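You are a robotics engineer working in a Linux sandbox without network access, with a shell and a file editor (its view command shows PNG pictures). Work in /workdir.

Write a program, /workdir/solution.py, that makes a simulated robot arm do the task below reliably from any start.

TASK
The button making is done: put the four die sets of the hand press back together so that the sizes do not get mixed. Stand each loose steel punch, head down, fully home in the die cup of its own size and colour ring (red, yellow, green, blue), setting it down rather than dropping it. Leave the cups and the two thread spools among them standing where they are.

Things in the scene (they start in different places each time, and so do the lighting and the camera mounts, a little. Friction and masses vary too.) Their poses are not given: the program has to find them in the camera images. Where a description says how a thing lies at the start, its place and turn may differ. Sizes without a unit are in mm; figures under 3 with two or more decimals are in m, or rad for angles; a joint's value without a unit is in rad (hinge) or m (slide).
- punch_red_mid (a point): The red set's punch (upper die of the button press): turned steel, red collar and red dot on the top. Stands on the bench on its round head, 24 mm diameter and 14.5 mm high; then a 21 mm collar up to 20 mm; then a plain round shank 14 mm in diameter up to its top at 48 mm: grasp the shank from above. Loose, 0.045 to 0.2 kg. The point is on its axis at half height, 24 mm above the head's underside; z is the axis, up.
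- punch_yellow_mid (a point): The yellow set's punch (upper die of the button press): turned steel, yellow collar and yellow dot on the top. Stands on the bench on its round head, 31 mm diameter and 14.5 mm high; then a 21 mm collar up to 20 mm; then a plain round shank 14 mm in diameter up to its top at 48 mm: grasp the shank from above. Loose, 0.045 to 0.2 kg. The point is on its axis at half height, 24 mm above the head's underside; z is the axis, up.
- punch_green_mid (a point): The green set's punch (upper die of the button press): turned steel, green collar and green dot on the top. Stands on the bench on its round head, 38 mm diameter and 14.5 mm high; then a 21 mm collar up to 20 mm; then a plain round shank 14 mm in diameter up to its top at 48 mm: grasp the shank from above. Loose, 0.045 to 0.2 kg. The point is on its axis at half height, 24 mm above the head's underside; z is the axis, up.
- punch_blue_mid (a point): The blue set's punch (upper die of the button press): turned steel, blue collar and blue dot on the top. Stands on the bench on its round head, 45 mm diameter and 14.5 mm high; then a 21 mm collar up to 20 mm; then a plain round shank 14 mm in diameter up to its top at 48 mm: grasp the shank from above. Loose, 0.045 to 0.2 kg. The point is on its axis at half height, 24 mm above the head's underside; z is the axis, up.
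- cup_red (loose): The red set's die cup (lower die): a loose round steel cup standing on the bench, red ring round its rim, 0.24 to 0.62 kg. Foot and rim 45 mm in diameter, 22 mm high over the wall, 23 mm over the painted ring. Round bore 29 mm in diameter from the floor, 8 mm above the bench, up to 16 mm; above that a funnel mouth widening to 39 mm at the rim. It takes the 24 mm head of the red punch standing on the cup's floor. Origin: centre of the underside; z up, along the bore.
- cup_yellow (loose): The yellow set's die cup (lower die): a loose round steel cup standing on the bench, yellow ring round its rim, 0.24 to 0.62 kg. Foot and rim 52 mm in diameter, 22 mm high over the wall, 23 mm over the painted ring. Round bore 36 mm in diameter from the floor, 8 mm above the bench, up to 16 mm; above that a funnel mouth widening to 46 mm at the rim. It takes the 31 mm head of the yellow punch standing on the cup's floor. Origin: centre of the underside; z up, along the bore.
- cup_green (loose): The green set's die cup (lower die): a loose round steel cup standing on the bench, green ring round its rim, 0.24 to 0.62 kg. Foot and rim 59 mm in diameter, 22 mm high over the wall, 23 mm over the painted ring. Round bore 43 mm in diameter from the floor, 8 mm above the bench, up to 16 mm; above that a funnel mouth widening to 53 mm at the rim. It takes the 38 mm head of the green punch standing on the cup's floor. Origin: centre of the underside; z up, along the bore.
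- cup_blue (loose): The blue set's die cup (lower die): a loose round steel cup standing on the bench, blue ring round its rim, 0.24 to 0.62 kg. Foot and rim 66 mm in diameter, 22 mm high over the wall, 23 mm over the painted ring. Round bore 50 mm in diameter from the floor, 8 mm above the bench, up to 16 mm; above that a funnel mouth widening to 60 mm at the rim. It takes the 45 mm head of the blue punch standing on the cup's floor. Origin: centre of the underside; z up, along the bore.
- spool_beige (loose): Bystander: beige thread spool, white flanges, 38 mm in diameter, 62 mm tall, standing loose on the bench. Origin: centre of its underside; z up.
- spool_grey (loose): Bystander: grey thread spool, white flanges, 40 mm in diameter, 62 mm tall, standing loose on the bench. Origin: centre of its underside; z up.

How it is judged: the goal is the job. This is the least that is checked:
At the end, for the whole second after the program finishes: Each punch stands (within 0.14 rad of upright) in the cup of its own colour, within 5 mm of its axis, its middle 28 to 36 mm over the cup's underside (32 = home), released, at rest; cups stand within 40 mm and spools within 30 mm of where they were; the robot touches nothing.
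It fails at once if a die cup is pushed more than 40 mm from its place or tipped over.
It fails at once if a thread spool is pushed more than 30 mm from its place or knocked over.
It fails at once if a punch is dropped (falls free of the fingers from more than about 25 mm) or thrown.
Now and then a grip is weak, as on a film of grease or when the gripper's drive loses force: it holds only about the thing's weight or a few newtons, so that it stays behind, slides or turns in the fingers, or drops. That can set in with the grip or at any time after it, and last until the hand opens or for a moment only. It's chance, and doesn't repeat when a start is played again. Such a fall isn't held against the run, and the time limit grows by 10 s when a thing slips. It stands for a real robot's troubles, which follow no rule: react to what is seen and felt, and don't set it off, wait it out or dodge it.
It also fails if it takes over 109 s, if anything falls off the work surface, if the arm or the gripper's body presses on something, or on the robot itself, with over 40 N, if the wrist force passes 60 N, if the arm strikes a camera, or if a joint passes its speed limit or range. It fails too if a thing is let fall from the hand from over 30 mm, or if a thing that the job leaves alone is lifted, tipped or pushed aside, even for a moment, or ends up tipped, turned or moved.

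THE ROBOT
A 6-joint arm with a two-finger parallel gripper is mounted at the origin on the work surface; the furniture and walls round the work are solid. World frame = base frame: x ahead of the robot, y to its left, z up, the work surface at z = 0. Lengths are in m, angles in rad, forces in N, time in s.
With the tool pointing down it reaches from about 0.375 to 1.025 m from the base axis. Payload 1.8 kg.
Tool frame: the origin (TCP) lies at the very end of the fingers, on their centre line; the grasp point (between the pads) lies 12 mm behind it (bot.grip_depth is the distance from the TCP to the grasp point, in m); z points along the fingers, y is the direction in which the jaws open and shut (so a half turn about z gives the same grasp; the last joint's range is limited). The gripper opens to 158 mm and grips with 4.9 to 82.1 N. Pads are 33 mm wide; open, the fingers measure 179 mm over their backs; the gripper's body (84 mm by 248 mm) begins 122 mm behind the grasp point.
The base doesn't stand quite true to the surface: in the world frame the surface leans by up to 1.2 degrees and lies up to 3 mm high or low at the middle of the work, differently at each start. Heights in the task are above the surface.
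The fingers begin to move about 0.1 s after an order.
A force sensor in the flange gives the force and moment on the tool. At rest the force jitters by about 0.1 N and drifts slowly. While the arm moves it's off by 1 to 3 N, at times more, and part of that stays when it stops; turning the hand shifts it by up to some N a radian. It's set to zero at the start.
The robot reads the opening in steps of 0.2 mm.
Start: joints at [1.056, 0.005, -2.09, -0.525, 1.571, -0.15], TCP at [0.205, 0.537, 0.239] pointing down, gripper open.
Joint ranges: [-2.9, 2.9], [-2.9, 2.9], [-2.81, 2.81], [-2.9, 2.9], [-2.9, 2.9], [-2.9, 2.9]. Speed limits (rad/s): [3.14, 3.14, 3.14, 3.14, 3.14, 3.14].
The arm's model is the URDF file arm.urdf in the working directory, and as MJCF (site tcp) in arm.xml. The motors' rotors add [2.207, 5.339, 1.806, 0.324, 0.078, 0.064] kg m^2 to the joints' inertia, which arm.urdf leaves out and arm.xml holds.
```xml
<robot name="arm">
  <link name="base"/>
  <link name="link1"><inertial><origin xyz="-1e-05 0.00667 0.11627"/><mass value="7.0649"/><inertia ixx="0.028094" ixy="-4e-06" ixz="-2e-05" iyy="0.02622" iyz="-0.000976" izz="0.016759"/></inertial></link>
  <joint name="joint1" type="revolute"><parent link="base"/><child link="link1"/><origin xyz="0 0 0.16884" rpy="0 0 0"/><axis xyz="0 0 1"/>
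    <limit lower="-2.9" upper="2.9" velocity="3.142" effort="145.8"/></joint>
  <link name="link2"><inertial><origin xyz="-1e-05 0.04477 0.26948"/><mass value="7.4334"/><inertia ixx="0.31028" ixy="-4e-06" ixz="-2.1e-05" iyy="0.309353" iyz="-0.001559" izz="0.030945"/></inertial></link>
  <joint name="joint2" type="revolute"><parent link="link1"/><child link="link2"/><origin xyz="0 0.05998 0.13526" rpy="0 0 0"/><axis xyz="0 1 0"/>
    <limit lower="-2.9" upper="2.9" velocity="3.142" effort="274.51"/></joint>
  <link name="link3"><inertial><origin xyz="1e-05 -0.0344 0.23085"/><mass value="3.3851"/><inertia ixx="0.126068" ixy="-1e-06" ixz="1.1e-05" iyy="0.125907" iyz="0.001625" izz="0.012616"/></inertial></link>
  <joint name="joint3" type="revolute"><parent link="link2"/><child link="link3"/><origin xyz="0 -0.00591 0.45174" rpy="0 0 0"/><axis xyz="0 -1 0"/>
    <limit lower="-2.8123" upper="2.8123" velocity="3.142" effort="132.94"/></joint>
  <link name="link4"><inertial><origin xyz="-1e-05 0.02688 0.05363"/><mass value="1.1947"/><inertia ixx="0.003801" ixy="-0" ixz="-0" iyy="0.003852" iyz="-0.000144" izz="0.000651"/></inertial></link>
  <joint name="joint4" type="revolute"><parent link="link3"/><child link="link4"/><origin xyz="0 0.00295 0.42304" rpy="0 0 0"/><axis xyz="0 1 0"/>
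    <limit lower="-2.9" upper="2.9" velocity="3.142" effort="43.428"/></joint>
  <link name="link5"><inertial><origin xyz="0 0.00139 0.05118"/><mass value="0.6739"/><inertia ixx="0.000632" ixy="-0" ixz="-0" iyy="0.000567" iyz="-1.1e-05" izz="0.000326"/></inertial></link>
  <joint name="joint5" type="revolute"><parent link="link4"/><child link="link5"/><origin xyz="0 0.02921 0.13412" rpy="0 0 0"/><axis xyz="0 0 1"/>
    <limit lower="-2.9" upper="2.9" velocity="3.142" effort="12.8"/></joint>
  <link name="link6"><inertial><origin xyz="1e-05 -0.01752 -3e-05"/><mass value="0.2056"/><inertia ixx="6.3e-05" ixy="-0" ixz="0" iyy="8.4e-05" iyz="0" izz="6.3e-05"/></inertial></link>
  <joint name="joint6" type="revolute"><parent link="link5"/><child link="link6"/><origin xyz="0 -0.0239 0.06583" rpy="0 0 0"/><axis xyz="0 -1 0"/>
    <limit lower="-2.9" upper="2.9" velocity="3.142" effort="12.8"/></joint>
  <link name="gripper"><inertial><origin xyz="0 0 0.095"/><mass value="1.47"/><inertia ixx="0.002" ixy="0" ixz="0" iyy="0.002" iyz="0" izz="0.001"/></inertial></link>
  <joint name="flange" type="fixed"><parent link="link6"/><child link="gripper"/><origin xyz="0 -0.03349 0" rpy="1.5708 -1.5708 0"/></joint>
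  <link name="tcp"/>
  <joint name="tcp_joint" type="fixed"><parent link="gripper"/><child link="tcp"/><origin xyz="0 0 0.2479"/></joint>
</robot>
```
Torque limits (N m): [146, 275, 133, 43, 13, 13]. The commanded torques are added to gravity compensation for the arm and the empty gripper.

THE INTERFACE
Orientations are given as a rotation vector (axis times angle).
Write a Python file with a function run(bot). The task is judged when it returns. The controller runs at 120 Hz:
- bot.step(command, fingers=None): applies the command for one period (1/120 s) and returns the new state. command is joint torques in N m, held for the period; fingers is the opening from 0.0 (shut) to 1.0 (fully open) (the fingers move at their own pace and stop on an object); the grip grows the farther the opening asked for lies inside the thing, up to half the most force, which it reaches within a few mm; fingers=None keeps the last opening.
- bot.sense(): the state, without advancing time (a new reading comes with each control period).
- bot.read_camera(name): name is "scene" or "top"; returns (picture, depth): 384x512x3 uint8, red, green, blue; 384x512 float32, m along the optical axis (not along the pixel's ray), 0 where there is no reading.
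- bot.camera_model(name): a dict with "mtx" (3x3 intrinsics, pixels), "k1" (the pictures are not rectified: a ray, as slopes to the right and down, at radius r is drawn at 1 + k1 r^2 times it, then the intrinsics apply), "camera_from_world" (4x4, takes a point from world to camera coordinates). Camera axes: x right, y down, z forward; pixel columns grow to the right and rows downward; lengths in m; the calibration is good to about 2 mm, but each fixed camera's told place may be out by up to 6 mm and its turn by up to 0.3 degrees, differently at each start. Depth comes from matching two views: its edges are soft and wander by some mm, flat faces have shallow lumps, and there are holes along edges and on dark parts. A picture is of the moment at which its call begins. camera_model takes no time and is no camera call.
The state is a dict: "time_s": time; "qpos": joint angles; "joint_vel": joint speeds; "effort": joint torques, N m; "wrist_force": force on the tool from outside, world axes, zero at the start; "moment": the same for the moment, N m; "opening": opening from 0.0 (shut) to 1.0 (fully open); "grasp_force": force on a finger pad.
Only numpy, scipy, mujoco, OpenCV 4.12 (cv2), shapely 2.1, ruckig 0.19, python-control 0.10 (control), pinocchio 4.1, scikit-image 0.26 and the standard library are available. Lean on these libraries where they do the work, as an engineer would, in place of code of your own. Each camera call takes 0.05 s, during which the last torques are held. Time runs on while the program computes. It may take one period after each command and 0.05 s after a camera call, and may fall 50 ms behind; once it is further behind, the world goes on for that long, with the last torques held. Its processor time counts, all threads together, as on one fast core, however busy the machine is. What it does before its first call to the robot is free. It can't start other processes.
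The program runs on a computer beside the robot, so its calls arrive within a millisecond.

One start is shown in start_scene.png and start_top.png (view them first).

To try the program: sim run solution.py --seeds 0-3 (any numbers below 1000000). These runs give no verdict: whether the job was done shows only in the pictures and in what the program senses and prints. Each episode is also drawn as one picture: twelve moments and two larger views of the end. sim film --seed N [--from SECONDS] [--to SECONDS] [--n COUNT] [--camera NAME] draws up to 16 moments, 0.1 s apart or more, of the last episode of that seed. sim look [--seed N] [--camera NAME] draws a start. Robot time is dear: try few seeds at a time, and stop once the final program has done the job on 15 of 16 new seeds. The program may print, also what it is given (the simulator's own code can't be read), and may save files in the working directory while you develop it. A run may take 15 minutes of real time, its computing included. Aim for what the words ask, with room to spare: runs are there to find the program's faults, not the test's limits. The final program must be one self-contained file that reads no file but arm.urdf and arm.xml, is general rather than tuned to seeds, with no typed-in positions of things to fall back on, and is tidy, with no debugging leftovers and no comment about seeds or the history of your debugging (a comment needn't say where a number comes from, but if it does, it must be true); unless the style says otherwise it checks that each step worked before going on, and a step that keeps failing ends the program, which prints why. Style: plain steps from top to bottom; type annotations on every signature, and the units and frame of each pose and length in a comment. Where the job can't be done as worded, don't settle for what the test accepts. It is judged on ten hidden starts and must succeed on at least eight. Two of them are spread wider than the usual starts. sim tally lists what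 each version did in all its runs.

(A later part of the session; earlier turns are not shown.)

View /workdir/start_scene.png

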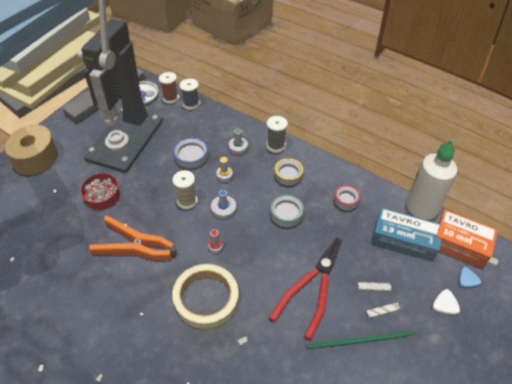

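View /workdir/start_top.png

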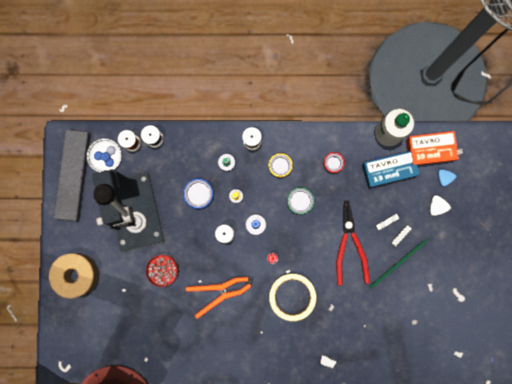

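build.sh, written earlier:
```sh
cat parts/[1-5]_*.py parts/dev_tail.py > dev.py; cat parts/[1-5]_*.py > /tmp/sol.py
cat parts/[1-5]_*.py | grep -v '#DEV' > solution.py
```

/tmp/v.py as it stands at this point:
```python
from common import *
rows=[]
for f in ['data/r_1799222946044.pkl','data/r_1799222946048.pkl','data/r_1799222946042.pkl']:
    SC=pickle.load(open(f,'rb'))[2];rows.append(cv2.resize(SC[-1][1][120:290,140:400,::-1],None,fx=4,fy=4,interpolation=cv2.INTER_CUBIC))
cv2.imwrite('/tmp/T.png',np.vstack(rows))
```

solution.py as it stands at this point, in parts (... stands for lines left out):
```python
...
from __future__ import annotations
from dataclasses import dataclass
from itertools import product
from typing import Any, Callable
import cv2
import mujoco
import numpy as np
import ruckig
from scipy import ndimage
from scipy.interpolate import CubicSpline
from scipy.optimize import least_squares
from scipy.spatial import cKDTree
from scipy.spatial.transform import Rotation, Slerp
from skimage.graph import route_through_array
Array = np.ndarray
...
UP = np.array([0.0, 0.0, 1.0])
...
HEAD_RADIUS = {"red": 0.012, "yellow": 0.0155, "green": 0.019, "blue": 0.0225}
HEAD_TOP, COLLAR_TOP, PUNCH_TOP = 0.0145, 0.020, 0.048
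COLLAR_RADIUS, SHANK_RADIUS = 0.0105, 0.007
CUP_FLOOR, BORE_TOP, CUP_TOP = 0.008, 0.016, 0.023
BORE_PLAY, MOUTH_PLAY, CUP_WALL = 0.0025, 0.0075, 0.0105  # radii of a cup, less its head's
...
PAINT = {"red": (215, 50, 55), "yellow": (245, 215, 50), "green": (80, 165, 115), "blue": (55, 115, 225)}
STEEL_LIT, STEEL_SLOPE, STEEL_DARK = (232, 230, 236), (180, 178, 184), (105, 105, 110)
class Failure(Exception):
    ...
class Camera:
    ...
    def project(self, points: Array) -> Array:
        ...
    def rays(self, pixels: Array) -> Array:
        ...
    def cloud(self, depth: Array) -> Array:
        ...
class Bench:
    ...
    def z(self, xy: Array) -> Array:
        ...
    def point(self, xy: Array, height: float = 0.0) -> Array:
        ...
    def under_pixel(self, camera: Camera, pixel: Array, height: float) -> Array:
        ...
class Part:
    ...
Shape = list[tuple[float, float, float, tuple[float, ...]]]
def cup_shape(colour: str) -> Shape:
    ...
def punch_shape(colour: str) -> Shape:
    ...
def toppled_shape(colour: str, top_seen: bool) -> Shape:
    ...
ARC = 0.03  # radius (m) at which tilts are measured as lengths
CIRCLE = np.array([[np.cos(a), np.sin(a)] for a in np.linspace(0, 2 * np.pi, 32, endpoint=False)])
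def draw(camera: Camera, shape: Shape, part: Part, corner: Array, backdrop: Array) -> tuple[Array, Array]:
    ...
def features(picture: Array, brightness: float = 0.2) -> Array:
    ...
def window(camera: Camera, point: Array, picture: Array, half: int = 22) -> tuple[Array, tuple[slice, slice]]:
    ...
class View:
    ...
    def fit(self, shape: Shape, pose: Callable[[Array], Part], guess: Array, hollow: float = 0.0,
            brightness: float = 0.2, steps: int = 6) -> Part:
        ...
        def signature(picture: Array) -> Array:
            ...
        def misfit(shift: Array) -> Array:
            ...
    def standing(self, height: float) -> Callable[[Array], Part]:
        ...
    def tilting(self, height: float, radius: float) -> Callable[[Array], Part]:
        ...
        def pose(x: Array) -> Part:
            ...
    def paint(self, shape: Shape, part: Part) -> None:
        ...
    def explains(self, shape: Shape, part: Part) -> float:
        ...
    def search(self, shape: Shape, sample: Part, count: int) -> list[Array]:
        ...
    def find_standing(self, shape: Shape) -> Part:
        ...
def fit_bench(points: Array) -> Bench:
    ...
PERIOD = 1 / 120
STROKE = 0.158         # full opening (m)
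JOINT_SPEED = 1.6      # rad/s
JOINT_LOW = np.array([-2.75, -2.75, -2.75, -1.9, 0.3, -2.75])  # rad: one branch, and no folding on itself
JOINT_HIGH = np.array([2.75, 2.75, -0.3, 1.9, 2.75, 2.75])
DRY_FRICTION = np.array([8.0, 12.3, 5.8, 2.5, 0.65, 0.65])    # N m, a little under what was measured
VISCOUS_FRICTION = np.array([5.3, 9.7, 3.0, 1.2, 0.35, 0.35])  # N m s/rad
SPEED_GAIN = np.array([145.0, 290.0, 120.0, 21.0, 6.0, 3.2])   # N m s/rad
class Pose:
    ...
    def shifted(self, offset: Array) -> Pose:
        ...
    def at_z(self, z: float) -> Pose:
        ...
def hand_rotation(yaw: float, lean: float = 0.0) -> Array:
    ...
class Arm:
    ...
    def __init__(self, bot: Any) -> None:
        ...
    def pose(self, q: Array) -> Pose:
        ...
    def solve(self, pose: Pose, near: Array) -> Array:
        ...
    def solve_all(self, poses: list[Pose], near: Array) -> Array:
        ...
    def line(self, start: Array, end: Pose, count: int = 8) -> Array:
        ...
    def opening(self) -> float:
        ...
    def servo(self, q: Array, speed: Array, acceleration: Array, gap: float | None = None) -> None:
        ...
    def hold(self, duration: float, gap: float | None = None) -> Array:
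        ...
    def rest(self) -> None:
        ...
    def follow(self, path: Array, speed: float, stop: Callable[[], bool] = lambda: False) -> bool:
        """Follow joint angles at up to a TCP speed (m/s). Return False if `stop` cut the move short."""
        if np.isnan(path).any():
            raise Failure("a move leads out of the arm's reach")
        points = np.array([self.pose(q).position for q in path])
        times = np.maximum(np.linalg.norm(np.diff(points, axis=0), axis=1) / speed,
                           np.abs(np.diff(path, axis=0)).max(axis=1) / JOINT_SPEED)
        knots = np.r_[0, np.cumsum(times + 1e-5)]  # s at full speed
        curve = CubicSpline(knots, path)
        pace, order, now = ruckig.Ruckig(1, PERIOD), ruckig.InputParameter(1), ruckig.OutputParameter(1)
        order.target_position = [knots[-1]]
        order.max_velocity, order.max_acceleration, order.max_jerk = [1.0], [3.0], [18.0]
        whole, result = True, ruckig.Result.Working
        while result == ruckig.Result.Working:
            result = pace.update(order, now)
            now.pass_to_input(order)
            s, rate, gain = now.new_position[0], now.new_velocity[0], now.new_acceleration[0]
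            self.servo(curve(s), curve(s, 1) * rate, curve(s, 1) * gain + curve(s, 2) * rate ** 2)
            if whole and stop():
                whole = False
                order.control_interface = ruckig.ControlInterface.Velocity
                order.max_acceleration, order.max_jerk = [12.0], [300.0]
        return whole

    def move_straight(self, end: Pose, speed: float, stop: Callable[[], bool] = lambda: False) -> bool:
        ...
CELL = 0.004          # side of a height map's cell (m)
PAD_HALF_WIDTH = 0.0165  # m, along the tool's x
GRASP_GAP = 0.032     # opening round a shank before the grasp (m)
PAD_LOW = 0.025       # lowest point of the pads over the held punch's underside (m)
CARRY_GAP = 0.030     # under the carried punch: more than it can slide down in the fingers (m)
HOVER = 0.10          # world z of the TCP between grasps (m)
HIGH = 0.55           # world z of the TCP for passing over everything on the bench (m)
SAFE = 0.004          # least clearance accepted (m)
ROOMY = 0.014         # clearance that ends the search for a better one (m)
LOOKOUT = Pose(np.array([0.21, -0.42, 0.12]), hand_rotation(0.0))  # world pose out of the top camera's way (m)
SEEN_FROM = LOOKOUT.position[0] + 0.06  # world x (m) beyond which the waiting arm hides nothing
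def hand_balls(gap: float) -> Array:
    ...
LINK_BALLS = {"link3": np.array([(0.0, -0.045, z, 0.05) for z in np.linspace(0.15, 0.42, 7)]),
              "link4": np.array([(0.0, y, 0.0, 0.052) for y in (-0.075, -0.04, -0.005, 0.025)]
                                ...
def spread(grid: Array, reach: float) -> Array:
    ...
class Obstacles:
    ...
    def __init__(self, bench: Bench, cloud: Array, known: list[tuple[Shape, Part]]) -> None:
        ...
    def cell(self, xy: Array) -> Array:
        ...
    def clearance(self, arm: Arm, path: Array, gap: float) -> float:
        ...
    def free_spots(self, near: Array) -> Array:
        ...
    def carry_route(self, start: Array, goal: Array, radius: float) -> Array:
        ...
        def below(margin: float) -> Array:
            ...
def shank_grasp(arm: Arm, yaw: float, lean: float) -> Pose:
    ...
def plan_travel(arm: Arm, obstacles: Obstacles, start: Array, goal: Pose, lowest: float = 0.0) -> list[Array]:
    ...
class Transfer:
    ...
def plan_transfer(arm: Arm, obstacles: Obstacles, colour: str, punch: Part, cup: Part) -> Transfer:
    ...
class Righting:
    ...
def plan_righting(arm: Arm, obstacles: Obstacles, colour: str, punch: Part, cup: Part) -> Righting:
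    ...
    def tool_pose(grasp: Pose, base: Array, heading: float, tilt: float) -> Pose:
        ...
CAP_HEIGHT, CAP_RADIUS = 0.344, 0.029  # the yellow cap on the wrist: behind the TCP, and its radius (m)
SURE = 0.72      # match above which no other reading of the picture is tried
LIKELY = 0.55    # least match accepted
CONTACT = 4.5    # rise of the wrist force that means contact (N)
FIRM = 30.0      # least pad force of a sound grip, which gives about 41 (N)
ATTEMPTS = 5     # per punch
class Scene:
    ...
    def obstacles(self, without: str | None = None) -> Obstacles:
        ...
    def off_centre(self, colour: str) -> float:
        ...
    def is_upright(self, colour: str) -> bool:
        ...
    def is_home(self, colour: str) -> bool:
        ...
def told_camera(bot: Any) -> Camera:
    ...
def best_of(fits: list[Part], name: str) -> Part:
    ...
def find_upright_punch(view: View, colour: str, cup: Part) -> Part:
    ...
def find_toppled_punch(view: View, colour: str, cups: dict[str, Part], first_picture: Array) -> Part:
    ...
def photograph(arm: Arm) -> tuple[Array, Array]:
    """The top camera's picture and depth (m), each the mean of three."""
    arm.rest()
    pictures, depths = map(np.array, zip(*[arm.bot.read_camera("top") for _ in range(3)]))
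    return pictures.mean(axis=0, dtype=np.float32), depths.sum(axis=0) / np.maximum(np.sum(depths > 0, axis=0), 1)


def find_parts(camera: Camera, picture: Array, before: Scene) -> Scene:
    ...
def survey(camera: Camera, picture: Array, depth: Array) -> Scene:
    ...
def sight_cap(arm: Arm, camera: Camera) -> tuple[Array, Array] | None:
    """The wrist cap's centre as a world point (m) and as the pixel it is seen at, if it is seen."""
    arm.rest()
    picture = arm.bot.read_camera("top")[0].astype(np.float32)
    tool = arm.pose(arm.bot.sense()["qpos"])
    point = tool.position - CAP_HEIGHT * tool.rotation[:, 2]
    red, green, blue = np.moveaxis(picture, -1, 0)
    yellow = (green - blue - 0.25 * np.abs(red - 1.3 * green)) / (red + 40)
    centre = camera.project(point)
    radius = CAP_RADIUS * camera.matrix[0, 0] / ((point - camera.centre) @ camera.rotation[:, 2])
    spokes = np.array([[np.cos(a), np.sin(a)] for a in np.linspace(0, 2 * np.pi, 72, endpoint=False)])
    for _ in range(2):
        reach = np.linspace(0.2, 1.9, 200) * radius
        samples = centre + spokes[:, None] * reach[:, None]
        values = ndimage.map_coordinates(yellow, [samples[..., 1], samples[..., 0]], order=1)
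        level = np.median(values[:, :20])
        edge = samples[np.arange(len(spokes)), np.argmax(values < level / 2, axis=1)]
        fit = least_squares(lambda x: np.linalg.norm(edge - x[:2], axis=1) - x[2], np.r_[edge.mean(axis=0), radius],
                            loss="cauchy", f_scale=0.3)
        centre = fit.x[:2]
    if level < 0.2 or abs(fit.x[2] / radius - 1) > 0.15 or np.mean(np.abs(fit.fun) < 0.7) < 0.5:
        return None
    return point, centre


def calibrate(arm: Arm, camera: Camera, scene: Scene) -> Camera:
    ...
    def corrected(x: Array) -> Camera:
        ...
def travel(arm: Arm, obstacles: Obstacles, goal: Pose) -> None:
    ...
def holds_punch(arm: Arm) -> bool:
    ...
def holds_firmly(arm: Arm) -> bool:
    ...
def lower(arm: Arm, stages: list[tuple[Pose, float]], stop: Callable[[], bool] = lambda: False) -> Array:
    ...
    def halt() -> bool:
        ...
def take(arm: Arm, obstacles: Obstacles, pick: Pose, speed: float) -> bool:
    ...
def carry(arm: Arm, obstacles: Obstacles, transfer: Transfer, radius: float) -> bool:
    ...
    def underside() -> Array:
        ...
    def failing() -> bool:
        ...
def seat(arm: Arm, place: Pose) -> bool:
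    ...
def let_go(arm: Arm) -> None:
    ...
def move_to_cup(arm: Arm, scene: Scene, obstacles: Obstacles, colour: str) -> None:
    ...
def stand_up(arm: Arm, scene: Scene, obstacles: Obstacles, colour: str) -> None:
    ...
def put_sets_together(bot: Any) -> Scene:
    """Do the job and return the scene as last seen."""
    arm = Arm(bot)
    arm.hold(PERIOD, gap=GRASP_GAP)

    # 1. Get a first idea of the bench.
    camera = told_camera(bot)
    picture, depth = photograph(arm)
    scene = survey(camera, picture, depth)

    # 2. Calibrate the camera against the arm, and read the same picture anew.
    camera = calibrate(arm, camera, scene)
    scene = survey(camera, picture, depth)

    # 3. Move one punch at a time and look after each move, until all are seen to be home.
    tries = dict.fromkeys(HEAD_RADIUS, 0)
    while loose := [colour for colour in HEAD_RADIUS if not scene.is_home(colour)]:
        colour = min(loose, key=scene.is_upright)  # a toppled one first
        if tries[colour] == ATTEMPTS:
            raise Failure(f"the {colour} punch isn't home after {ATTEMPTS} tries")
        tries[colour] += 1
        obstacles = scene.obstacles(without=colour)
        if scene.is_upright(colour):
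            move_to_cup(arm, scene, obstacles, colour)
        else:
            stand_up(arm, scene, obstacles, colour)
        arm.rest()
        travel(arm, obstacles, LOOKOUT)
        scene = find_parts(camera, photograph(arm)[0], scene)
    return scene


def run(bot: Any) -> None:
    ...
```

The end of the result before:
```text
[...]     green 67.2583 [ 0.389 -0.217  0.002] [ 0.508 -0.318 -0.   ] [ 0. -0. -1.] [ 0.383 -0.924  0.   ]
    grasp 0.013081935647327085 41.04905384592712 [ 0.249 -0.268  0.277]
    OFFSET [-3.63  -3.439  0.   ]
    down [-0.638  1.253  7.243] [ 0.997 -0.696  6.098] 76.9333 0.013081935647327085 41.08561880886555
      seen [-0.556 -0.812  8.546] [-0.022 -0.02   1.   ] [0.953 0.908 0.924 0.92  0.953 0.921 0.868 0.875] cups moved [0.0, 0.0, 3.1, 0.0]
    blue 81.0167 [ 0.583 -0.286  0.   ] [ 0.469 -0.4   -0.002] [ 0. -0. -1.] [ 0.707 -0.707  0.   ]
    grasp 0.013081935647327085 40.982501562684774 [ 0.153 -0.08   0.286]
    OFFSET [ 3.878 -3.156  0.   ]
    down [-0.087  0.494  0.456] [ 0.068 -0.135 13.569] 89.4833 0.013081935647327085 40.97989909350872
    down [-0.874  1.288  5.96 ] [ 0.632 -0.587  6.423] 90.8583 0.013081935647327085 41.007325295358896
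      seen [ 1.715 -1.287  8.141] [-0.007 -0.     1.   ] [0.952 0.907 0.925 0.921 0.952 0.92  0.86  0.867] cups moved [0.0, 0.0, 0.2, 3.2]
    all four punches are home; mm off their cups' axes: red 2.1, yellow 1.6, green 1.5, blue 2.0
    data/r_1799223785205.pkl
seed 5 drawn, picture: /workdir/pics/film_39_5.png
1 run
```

```bash
cd /workdir; python3 - <<'E'
s=open('parts/3_arm.py').read().replace("[1.0], [3.0], [18.0]","[1.0], [4.5], [29.0]");open('parts/3_arm.py','w').write(s)
s=open('parts/5_main.py').read().replace("        arm.rest()\n        legs =","        legs =").replace("        arm.rest()\n        travel(arm, obstacles, LOOKOUT)","        travel(arm, obstacles, LOOKOUT)");open('parts/5_main.py','w').write(s)
E
sh build.sh; sim run solution.py --seeds 1000-1003
```

```text
seed 1000: ran (64.75 s, 2.04 s of it while the program computed)
  peaks (forces smoothed over 0.04 s; joint_speed as a share of its limit): {'wrist_N': 10.25, 'joint_speed': 0.51}
  printed:
    lost the grip on the yellow punch
    all four punches are home; mm off their cups' axes: red 0.8, yellow 1.2, green 0.2, blue 0.5
seed 1001: ran (56.22 s, 1.77 s of it while the program computed)
  peaks (forces smoothed over 0.04 s; joint_speed as a share of its limit): {'wrist_N': 13.3, 'joint_speed': 0.51}
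  printed:
    all four punches are home; mm off their cups' axes: red 0.1, yellow 0.2, green 0.3, blue 0.5
seed 1002: ran (55.59 s, 1.72 s of it while the program computed)
  peaks (forces smoothed over 0.04 s; joint_speed as a share of its limit): {'wrist_N': 10.5, 'joint_speed': 0.51}
  printed:
    all four punches are home; mm off their cups' axes: red 0.3, yellow 0.8, green 0.9, blue 1.4
seed 1003: ran (54.46 s, 1.77 s of it while the program computed)
  peaks (forces smoothed over 0.04 s; joint_speed as a share of its limit): {'wrist_N': 9.91, 'joint_speed': 0.51}
  printed:
    all four punches are home; mm off their cups' axes: red 0.6, yellow 0.8, green 0.9, blue 0.7
seed 1000 drawn, picture: /workdir/pics/film_43_1000.png
seed 1001 drawn, picture: /workdir/pics/film_43_1001.png
seed 1002 drawn, picture: /workdir/pics/film_43_1002.png
seed 1003 drawn, picture: /workdir/pics/film_43_1003.png
4 run
```

View /workdir/pics/film_43_1000.png

```bash
cd /workdir; sim run solution.py --seeds 1004-1007 | grep -v drawn; sim run solution.py --seeds 1008-1011 | grep -v drawn
```

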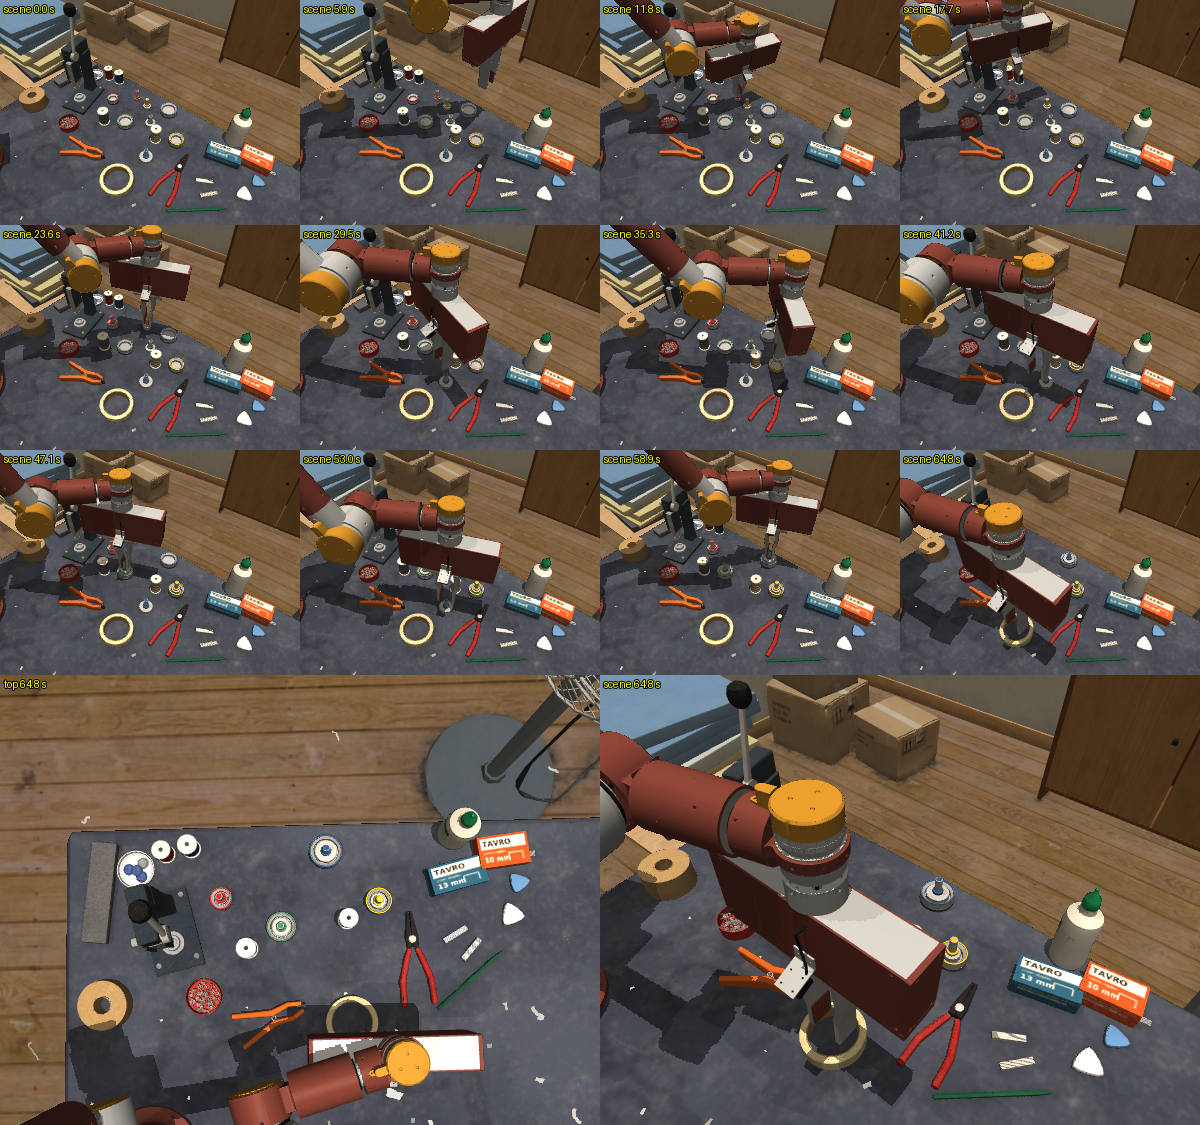

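```text
seed 1004: ran (61.43 s, 2.17 s of it while the program computed)
  peaks (forces smoothed over 0.04 s; joint_speed as a share of its limit): {'wrist_N': 9.87, 'joint_speed': 0.51}
  printed:
    lost the grip on the red punch
    all four punches are home; mm off their cups' axes: red 0.3, yellow 0.3, green 0.3, blue 0.1
seed 1005: ran (56.12 s, 1.77 s of it while the program computed)
  peaks (forces smoothed over 0.04 s; joint_speed as a share of its limit): {'wrist_N': 9.9, 'joint_speed': 0.51}
  printed:
    all four punches are home; mm off their cups' axes: red 0.8, yellow 0.3, green 0.8, blue 0.8
seed 1006: ran (63.3 s, 1.98 s of it while the program computed)
  peaks (forces smoothed over 0.04 s; joint_speed as a share of its limit): {'wrist_N': 9.97, 'joint_speed': 0.51}
  printed:
    no firm grip on the blue punch
    all four punches are home; mm off their cups' axes: red 0.1, yellow 0.1, green 0.9, blue 1.4
seed 1007: ran (56.08 s, 1.74 s of it while the program computed)
  peaks (forces smoothed over 0.04 s; joint_speed as a share of its limit): {'wrist_N': 11.38, 'joint_speed': 0.51}
  printed:
    all four punches are home; mm off their cups' axes: red 0.2, yellow 0.7, green 0.3, blue 0.8
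4 run
seed 1008: ran (57.22 s, 1.7 s of it while the program computed)
  peaks (forces smoothed over 0.04 s; joint_speed as a share of its limit): {'wrist_N': 12.8, 'joint_speed': 0.51}
  printed:
    all four punches are home; mm off their cups' axes: red 0.8, yellow 0.6, green 1.3, blue 1.0
seed 1009: ran (56.38 s, 1.82 s of it while the program computed)
  peaks (forces smoothed over 0.04 s; joint_speed as a share of its limit): {'wrist_N': 11.36, 'joint_speed': 0.51}
  printed:
    all four punches are home; mm off their cups' axes: red 1.4, yellow 1.1, green 1.0, blue 0.7
seed 1010: ran (73.2 s, 3.01 s of it while the program computed)
  peaks (forces smoothed over 0.04 s; joint_speed as a share of its limit): {'wrist_N': 8.96, 'joint_speed': 0.51}
  printed:
    lost the grip on the red punch
    lost the grip on the red punch
    all four punches are home; mm off their cups' axes: red 0.4, yellow 0.7, green 0.5, blue 0.6
seed 1011: ran (56.83 s, 1.74 s of it while the program computed)
  peaks (forces smoothed over 0.04 s; joint_speed as a share of its limit): {'wrist_N': 12.33, 'joint_speed': 0.51}
  printed:
    all four punches are home; mm off their cups' axes: red 0.6, yellow 1.7, green 0.6, blue 0.1
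4 run
```

```bash
cd /workdir; sim run solution.py --seeds 1012-1015 | grep -v drawn; for s in $(seq 1000 1015); do sim film --seed $s --n 2 --camera top >/dev/null; done; ls pics | grep part | head -20; python3 - <<'E'
import cv2,glob,numpy as np
T=[]
for s in range(1000,1016):
    im=cv2.imread(sorted(glob.glob(f'pics/part_{s}_*'))[-1]);w=im.shape[1]//2
    t=np.hstack([im[130:340,170:430],im[130:340,w+170:w+430]]);cv2.putText(t,str(s),(3,200),0,.5,(255,255,255));T.append(cv2.copyMakeBorder(t,2,2,4,4,0,value=(255,255,255)))
T+=[T[0]*0]*2
cv2.imwrite('/tmp/T.png',cv2.resize(np.vstack([np.hstack(T[i:i+3]) for i in range(0,18,3)]),None,fx=1.2,fy=1.2))
E
sim tally | tail -15
```

View /tmp/T.png

```text
seed 1012: ran (56.47 s, 1.71 s of it while the program computed)
  peaks (forces smoothed over 0.04 s; joint_speed as a share of its limit): {'wrist_N': 10.62, 'joint_speed': 0.51}
  printed:
    all four punches are home; mm off their cups' axes: red 0.6, yellow 1.3, green 1.9, blue 1.6
seed 1013: ran (55.54 s, 1.79 s of it while the program computed)
  peaks (forces smoothed over 0.04 s; joint_speed as a share of its limit): {'wrist_N': 10.45, 'joint_speed': 0.51}
  printed:
    all four punches are home; mm off their cups' axes: red 0.3, yellow 1.0, green 1.1, blue 0.4
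seed 1014: ran (54.45 s, 1.74 s of it while the program computed)
  peaks (forces smoothed over 0.04 s; joint_speed as a share of its limit): {'wrist_N': 13.85, 'joint_speed': 0.51}
  printed:
    all four punches are home; mm off their cups' axes: red 0.5, yellow 0.6, green 1.2, blue 0.8
seed 1015: ran (53.9 s, 1.78 s of it while the program computed)
  peaks (forces smoothed over 0.04 s; joint_speed as a share of its limit): {'wrist_N': 11.37, 'joint_speed': 0.51}
  printed:
    all four punches are home; mm off their cups' axes: red 0.5, yellow 0.3, green 0.7, blue 0.8
4 run
part_0_0.png
part_10_1009.png
part_11_1010.png
part_12_1011.png
part_13_1012.png
part_14_1013.png
part_15_1014.png
part_16_1015.png
part_1_1000.png
part_2_1001.png
part_3_1002.png
part_4_1003.png
part_5_1004.png
part_6_1005.png
part_7_1006.png
part_8_1007.png
part_9_1008.png
version 1, capture.py: 6 runs, on seeds 0-5; peak wrist force 3 N, highest fall 0 mm, largest shift of a thing to be left alone 0 mm
version 2, explore.py: 1 runs, on seeds 0; peak wrist force 4 N, highest fall 0 mm, largest shift of a thing to be left alone 0 mm
version 3, capture.py: 16 runs, on seeds 6-21; peak wrist force 3 N, highest fall 0 mm, largest shift of a thing to be left alone 0 mm
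version 4, dev.py: 1 runs, on seeds 0; peak wrist force 11 N, highest fall 0 mm, largest shift of a thing to be left alone 2 mm
version 5, dev.py: 4 runs, on seeds 4,7,11,20; peak wrist force 13 N, highest fall 0 mm, largest shift of a thing to be left alone 1 mm
version 6, drop.py: 3 runs, on seeds 1-3; peak wrist force 5 N, highest fall 3 mm, largest shift of a thing to be left alone 1 mm
version 7, drop.py: 2 runs, on seeds 1-2; peak wrist force 15 N, highest fall 3 mm, largest shift of a thing to be left alone 4 mm
version 8, drop.py: 1 runs, on seeds 1; peak wrist force 17 N, highest fall 3 mm, largest shift of a thing to be left alone 5 mm
version 9, dev.py: 4 runs, on seeds 20,100-102; peak wrist force 14 N, highest fall 0 mm, largest shift of a thing to be left alone 0 mm
version 10, off.py: 1 runs, on seeds 5; peak wrist force 10 N, highest fall 0 mm, largest shift of a thing to be left alone 3 mm
version 11, solution.py as it stands: 16 runs, on seeds 1000-1015; peak wrist force 14 N, highest fall 0 mm, largest shift of a thing to be left alone 1 mm
Traceback (most recent call last):
  File "<stdin>", line 4, in <module>
IndexError: list index out of range
```

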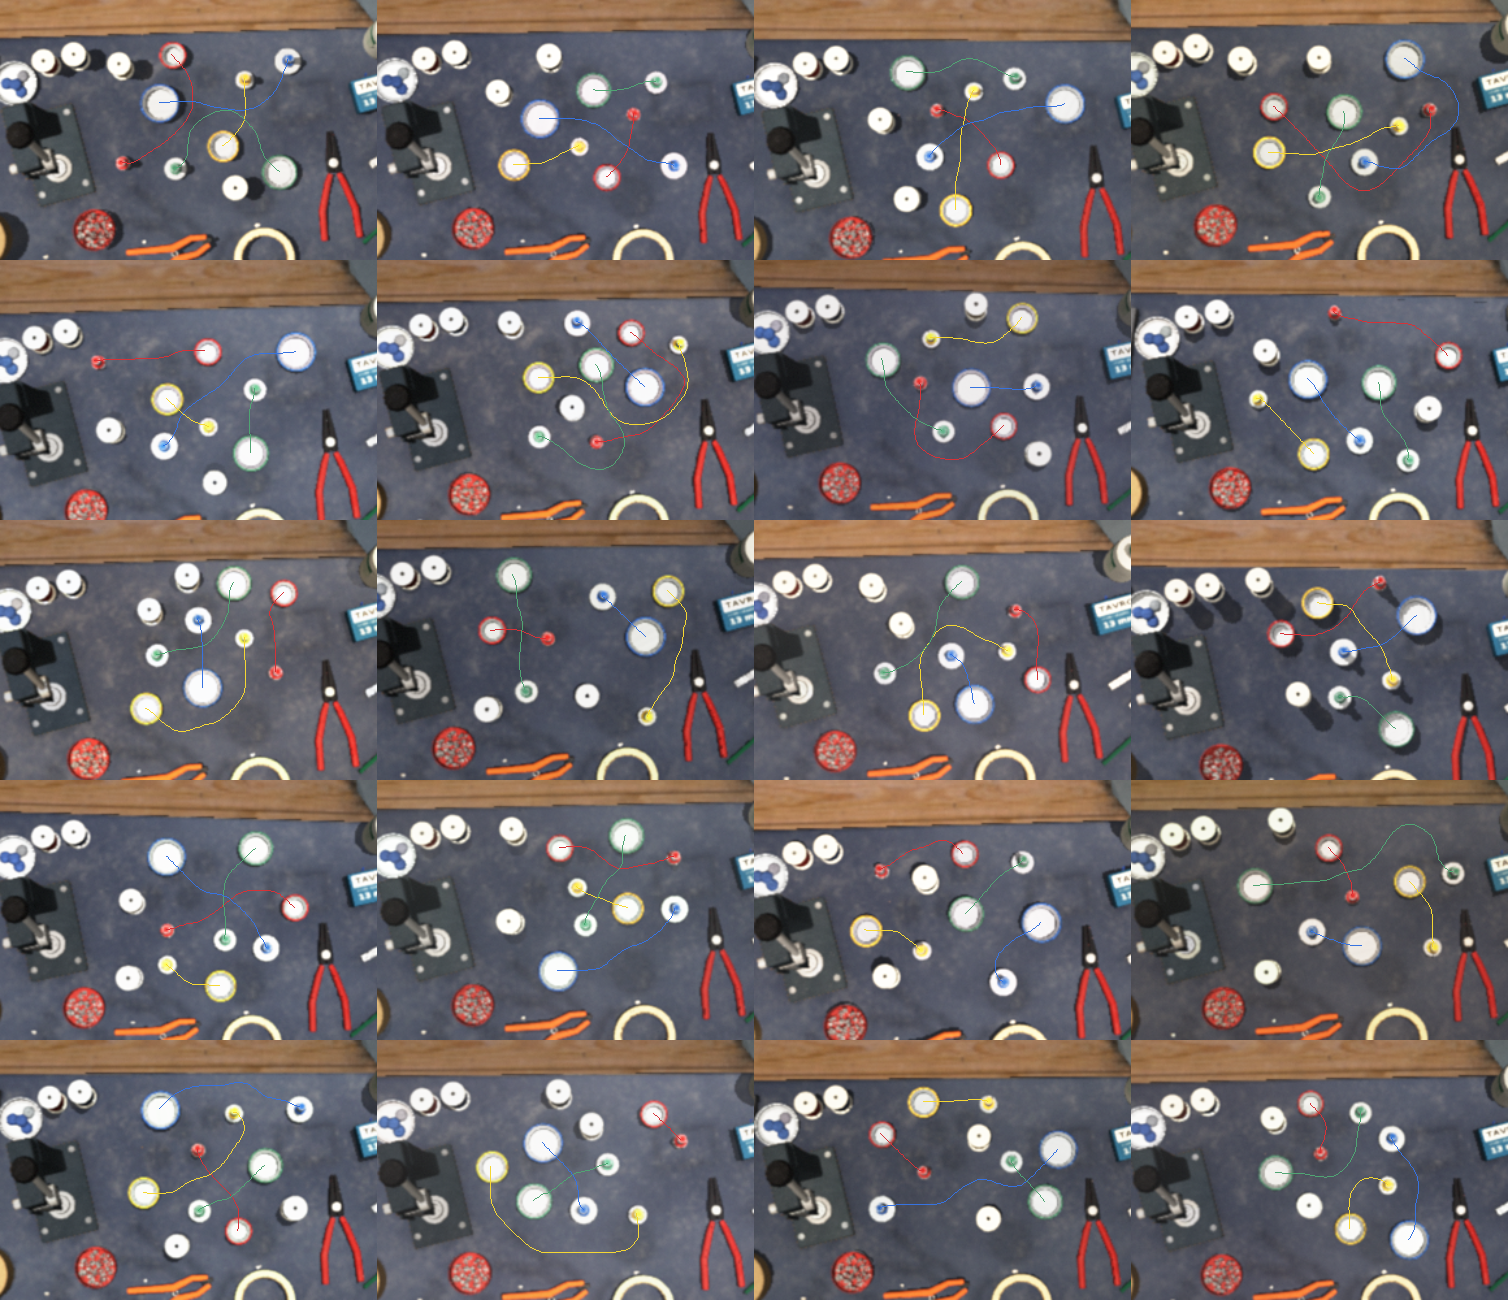

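```bash
cd /workdir; python3 - <<'E'
import cv2,glob,numpy as np
T=[]
for s in range(1000,1016):
    im=cv2.imread(glob.glob(f'pics/part_*_{s}.png')[0]);w=im.shape[1]//2
    t=np.hstack([im[130:340,170:430],im[130:340,w+170:w+430]]);cv2.putText(t,str(s),(3,200),0,.5,(255,255,255));T.append(cv2.copyMakeBorder(t,2,2,4,4,0,value=(255,255,255)))
T+=[T[0]*0]*2
cv2.imwrite('/tmp/E.png',cv2.resize(np.vstack([np.hstack(T[i:i+3]) for i in range(0,18,3)]),None,fx=1.2,fy=1.2))
E
grep -n -i -e DEV -e seed -e pickle solution.py; wc -l solution.py; mkdir -p /tmp/dev; mv capture.py explore.py dev.py drop.py off.py build.sh parts data /tmp/dev/; rm -rf __pycache__; ls
```

View /tmp/E.png

```text
969 solution.py
arm.urdf
arm.xml
pics
solution.py
start_scene.png
start_top.png
```

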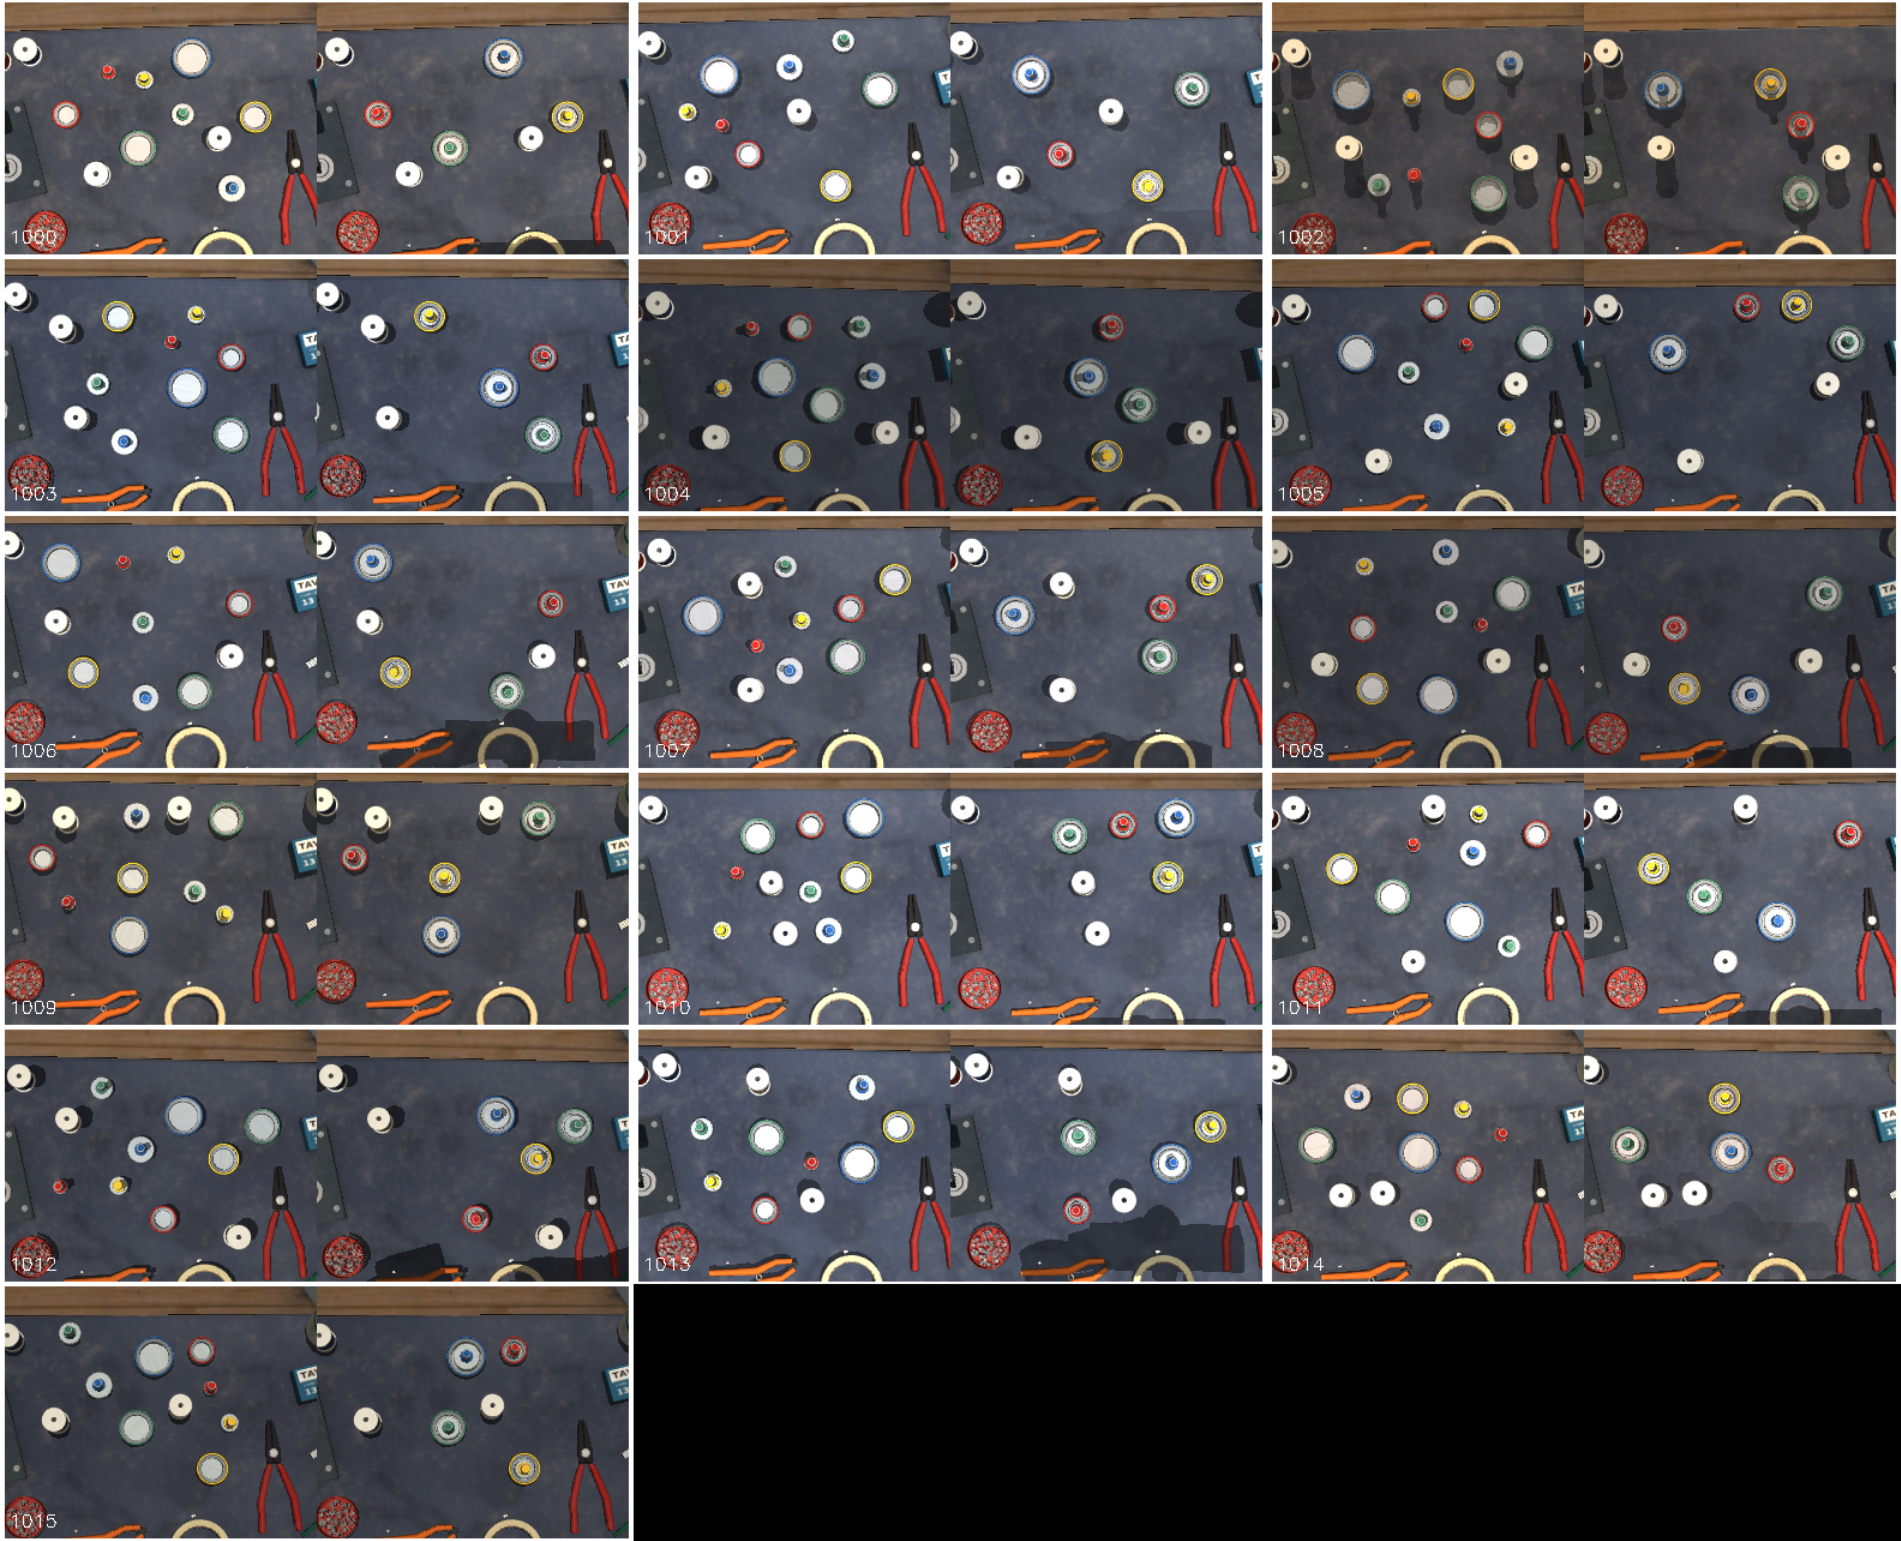

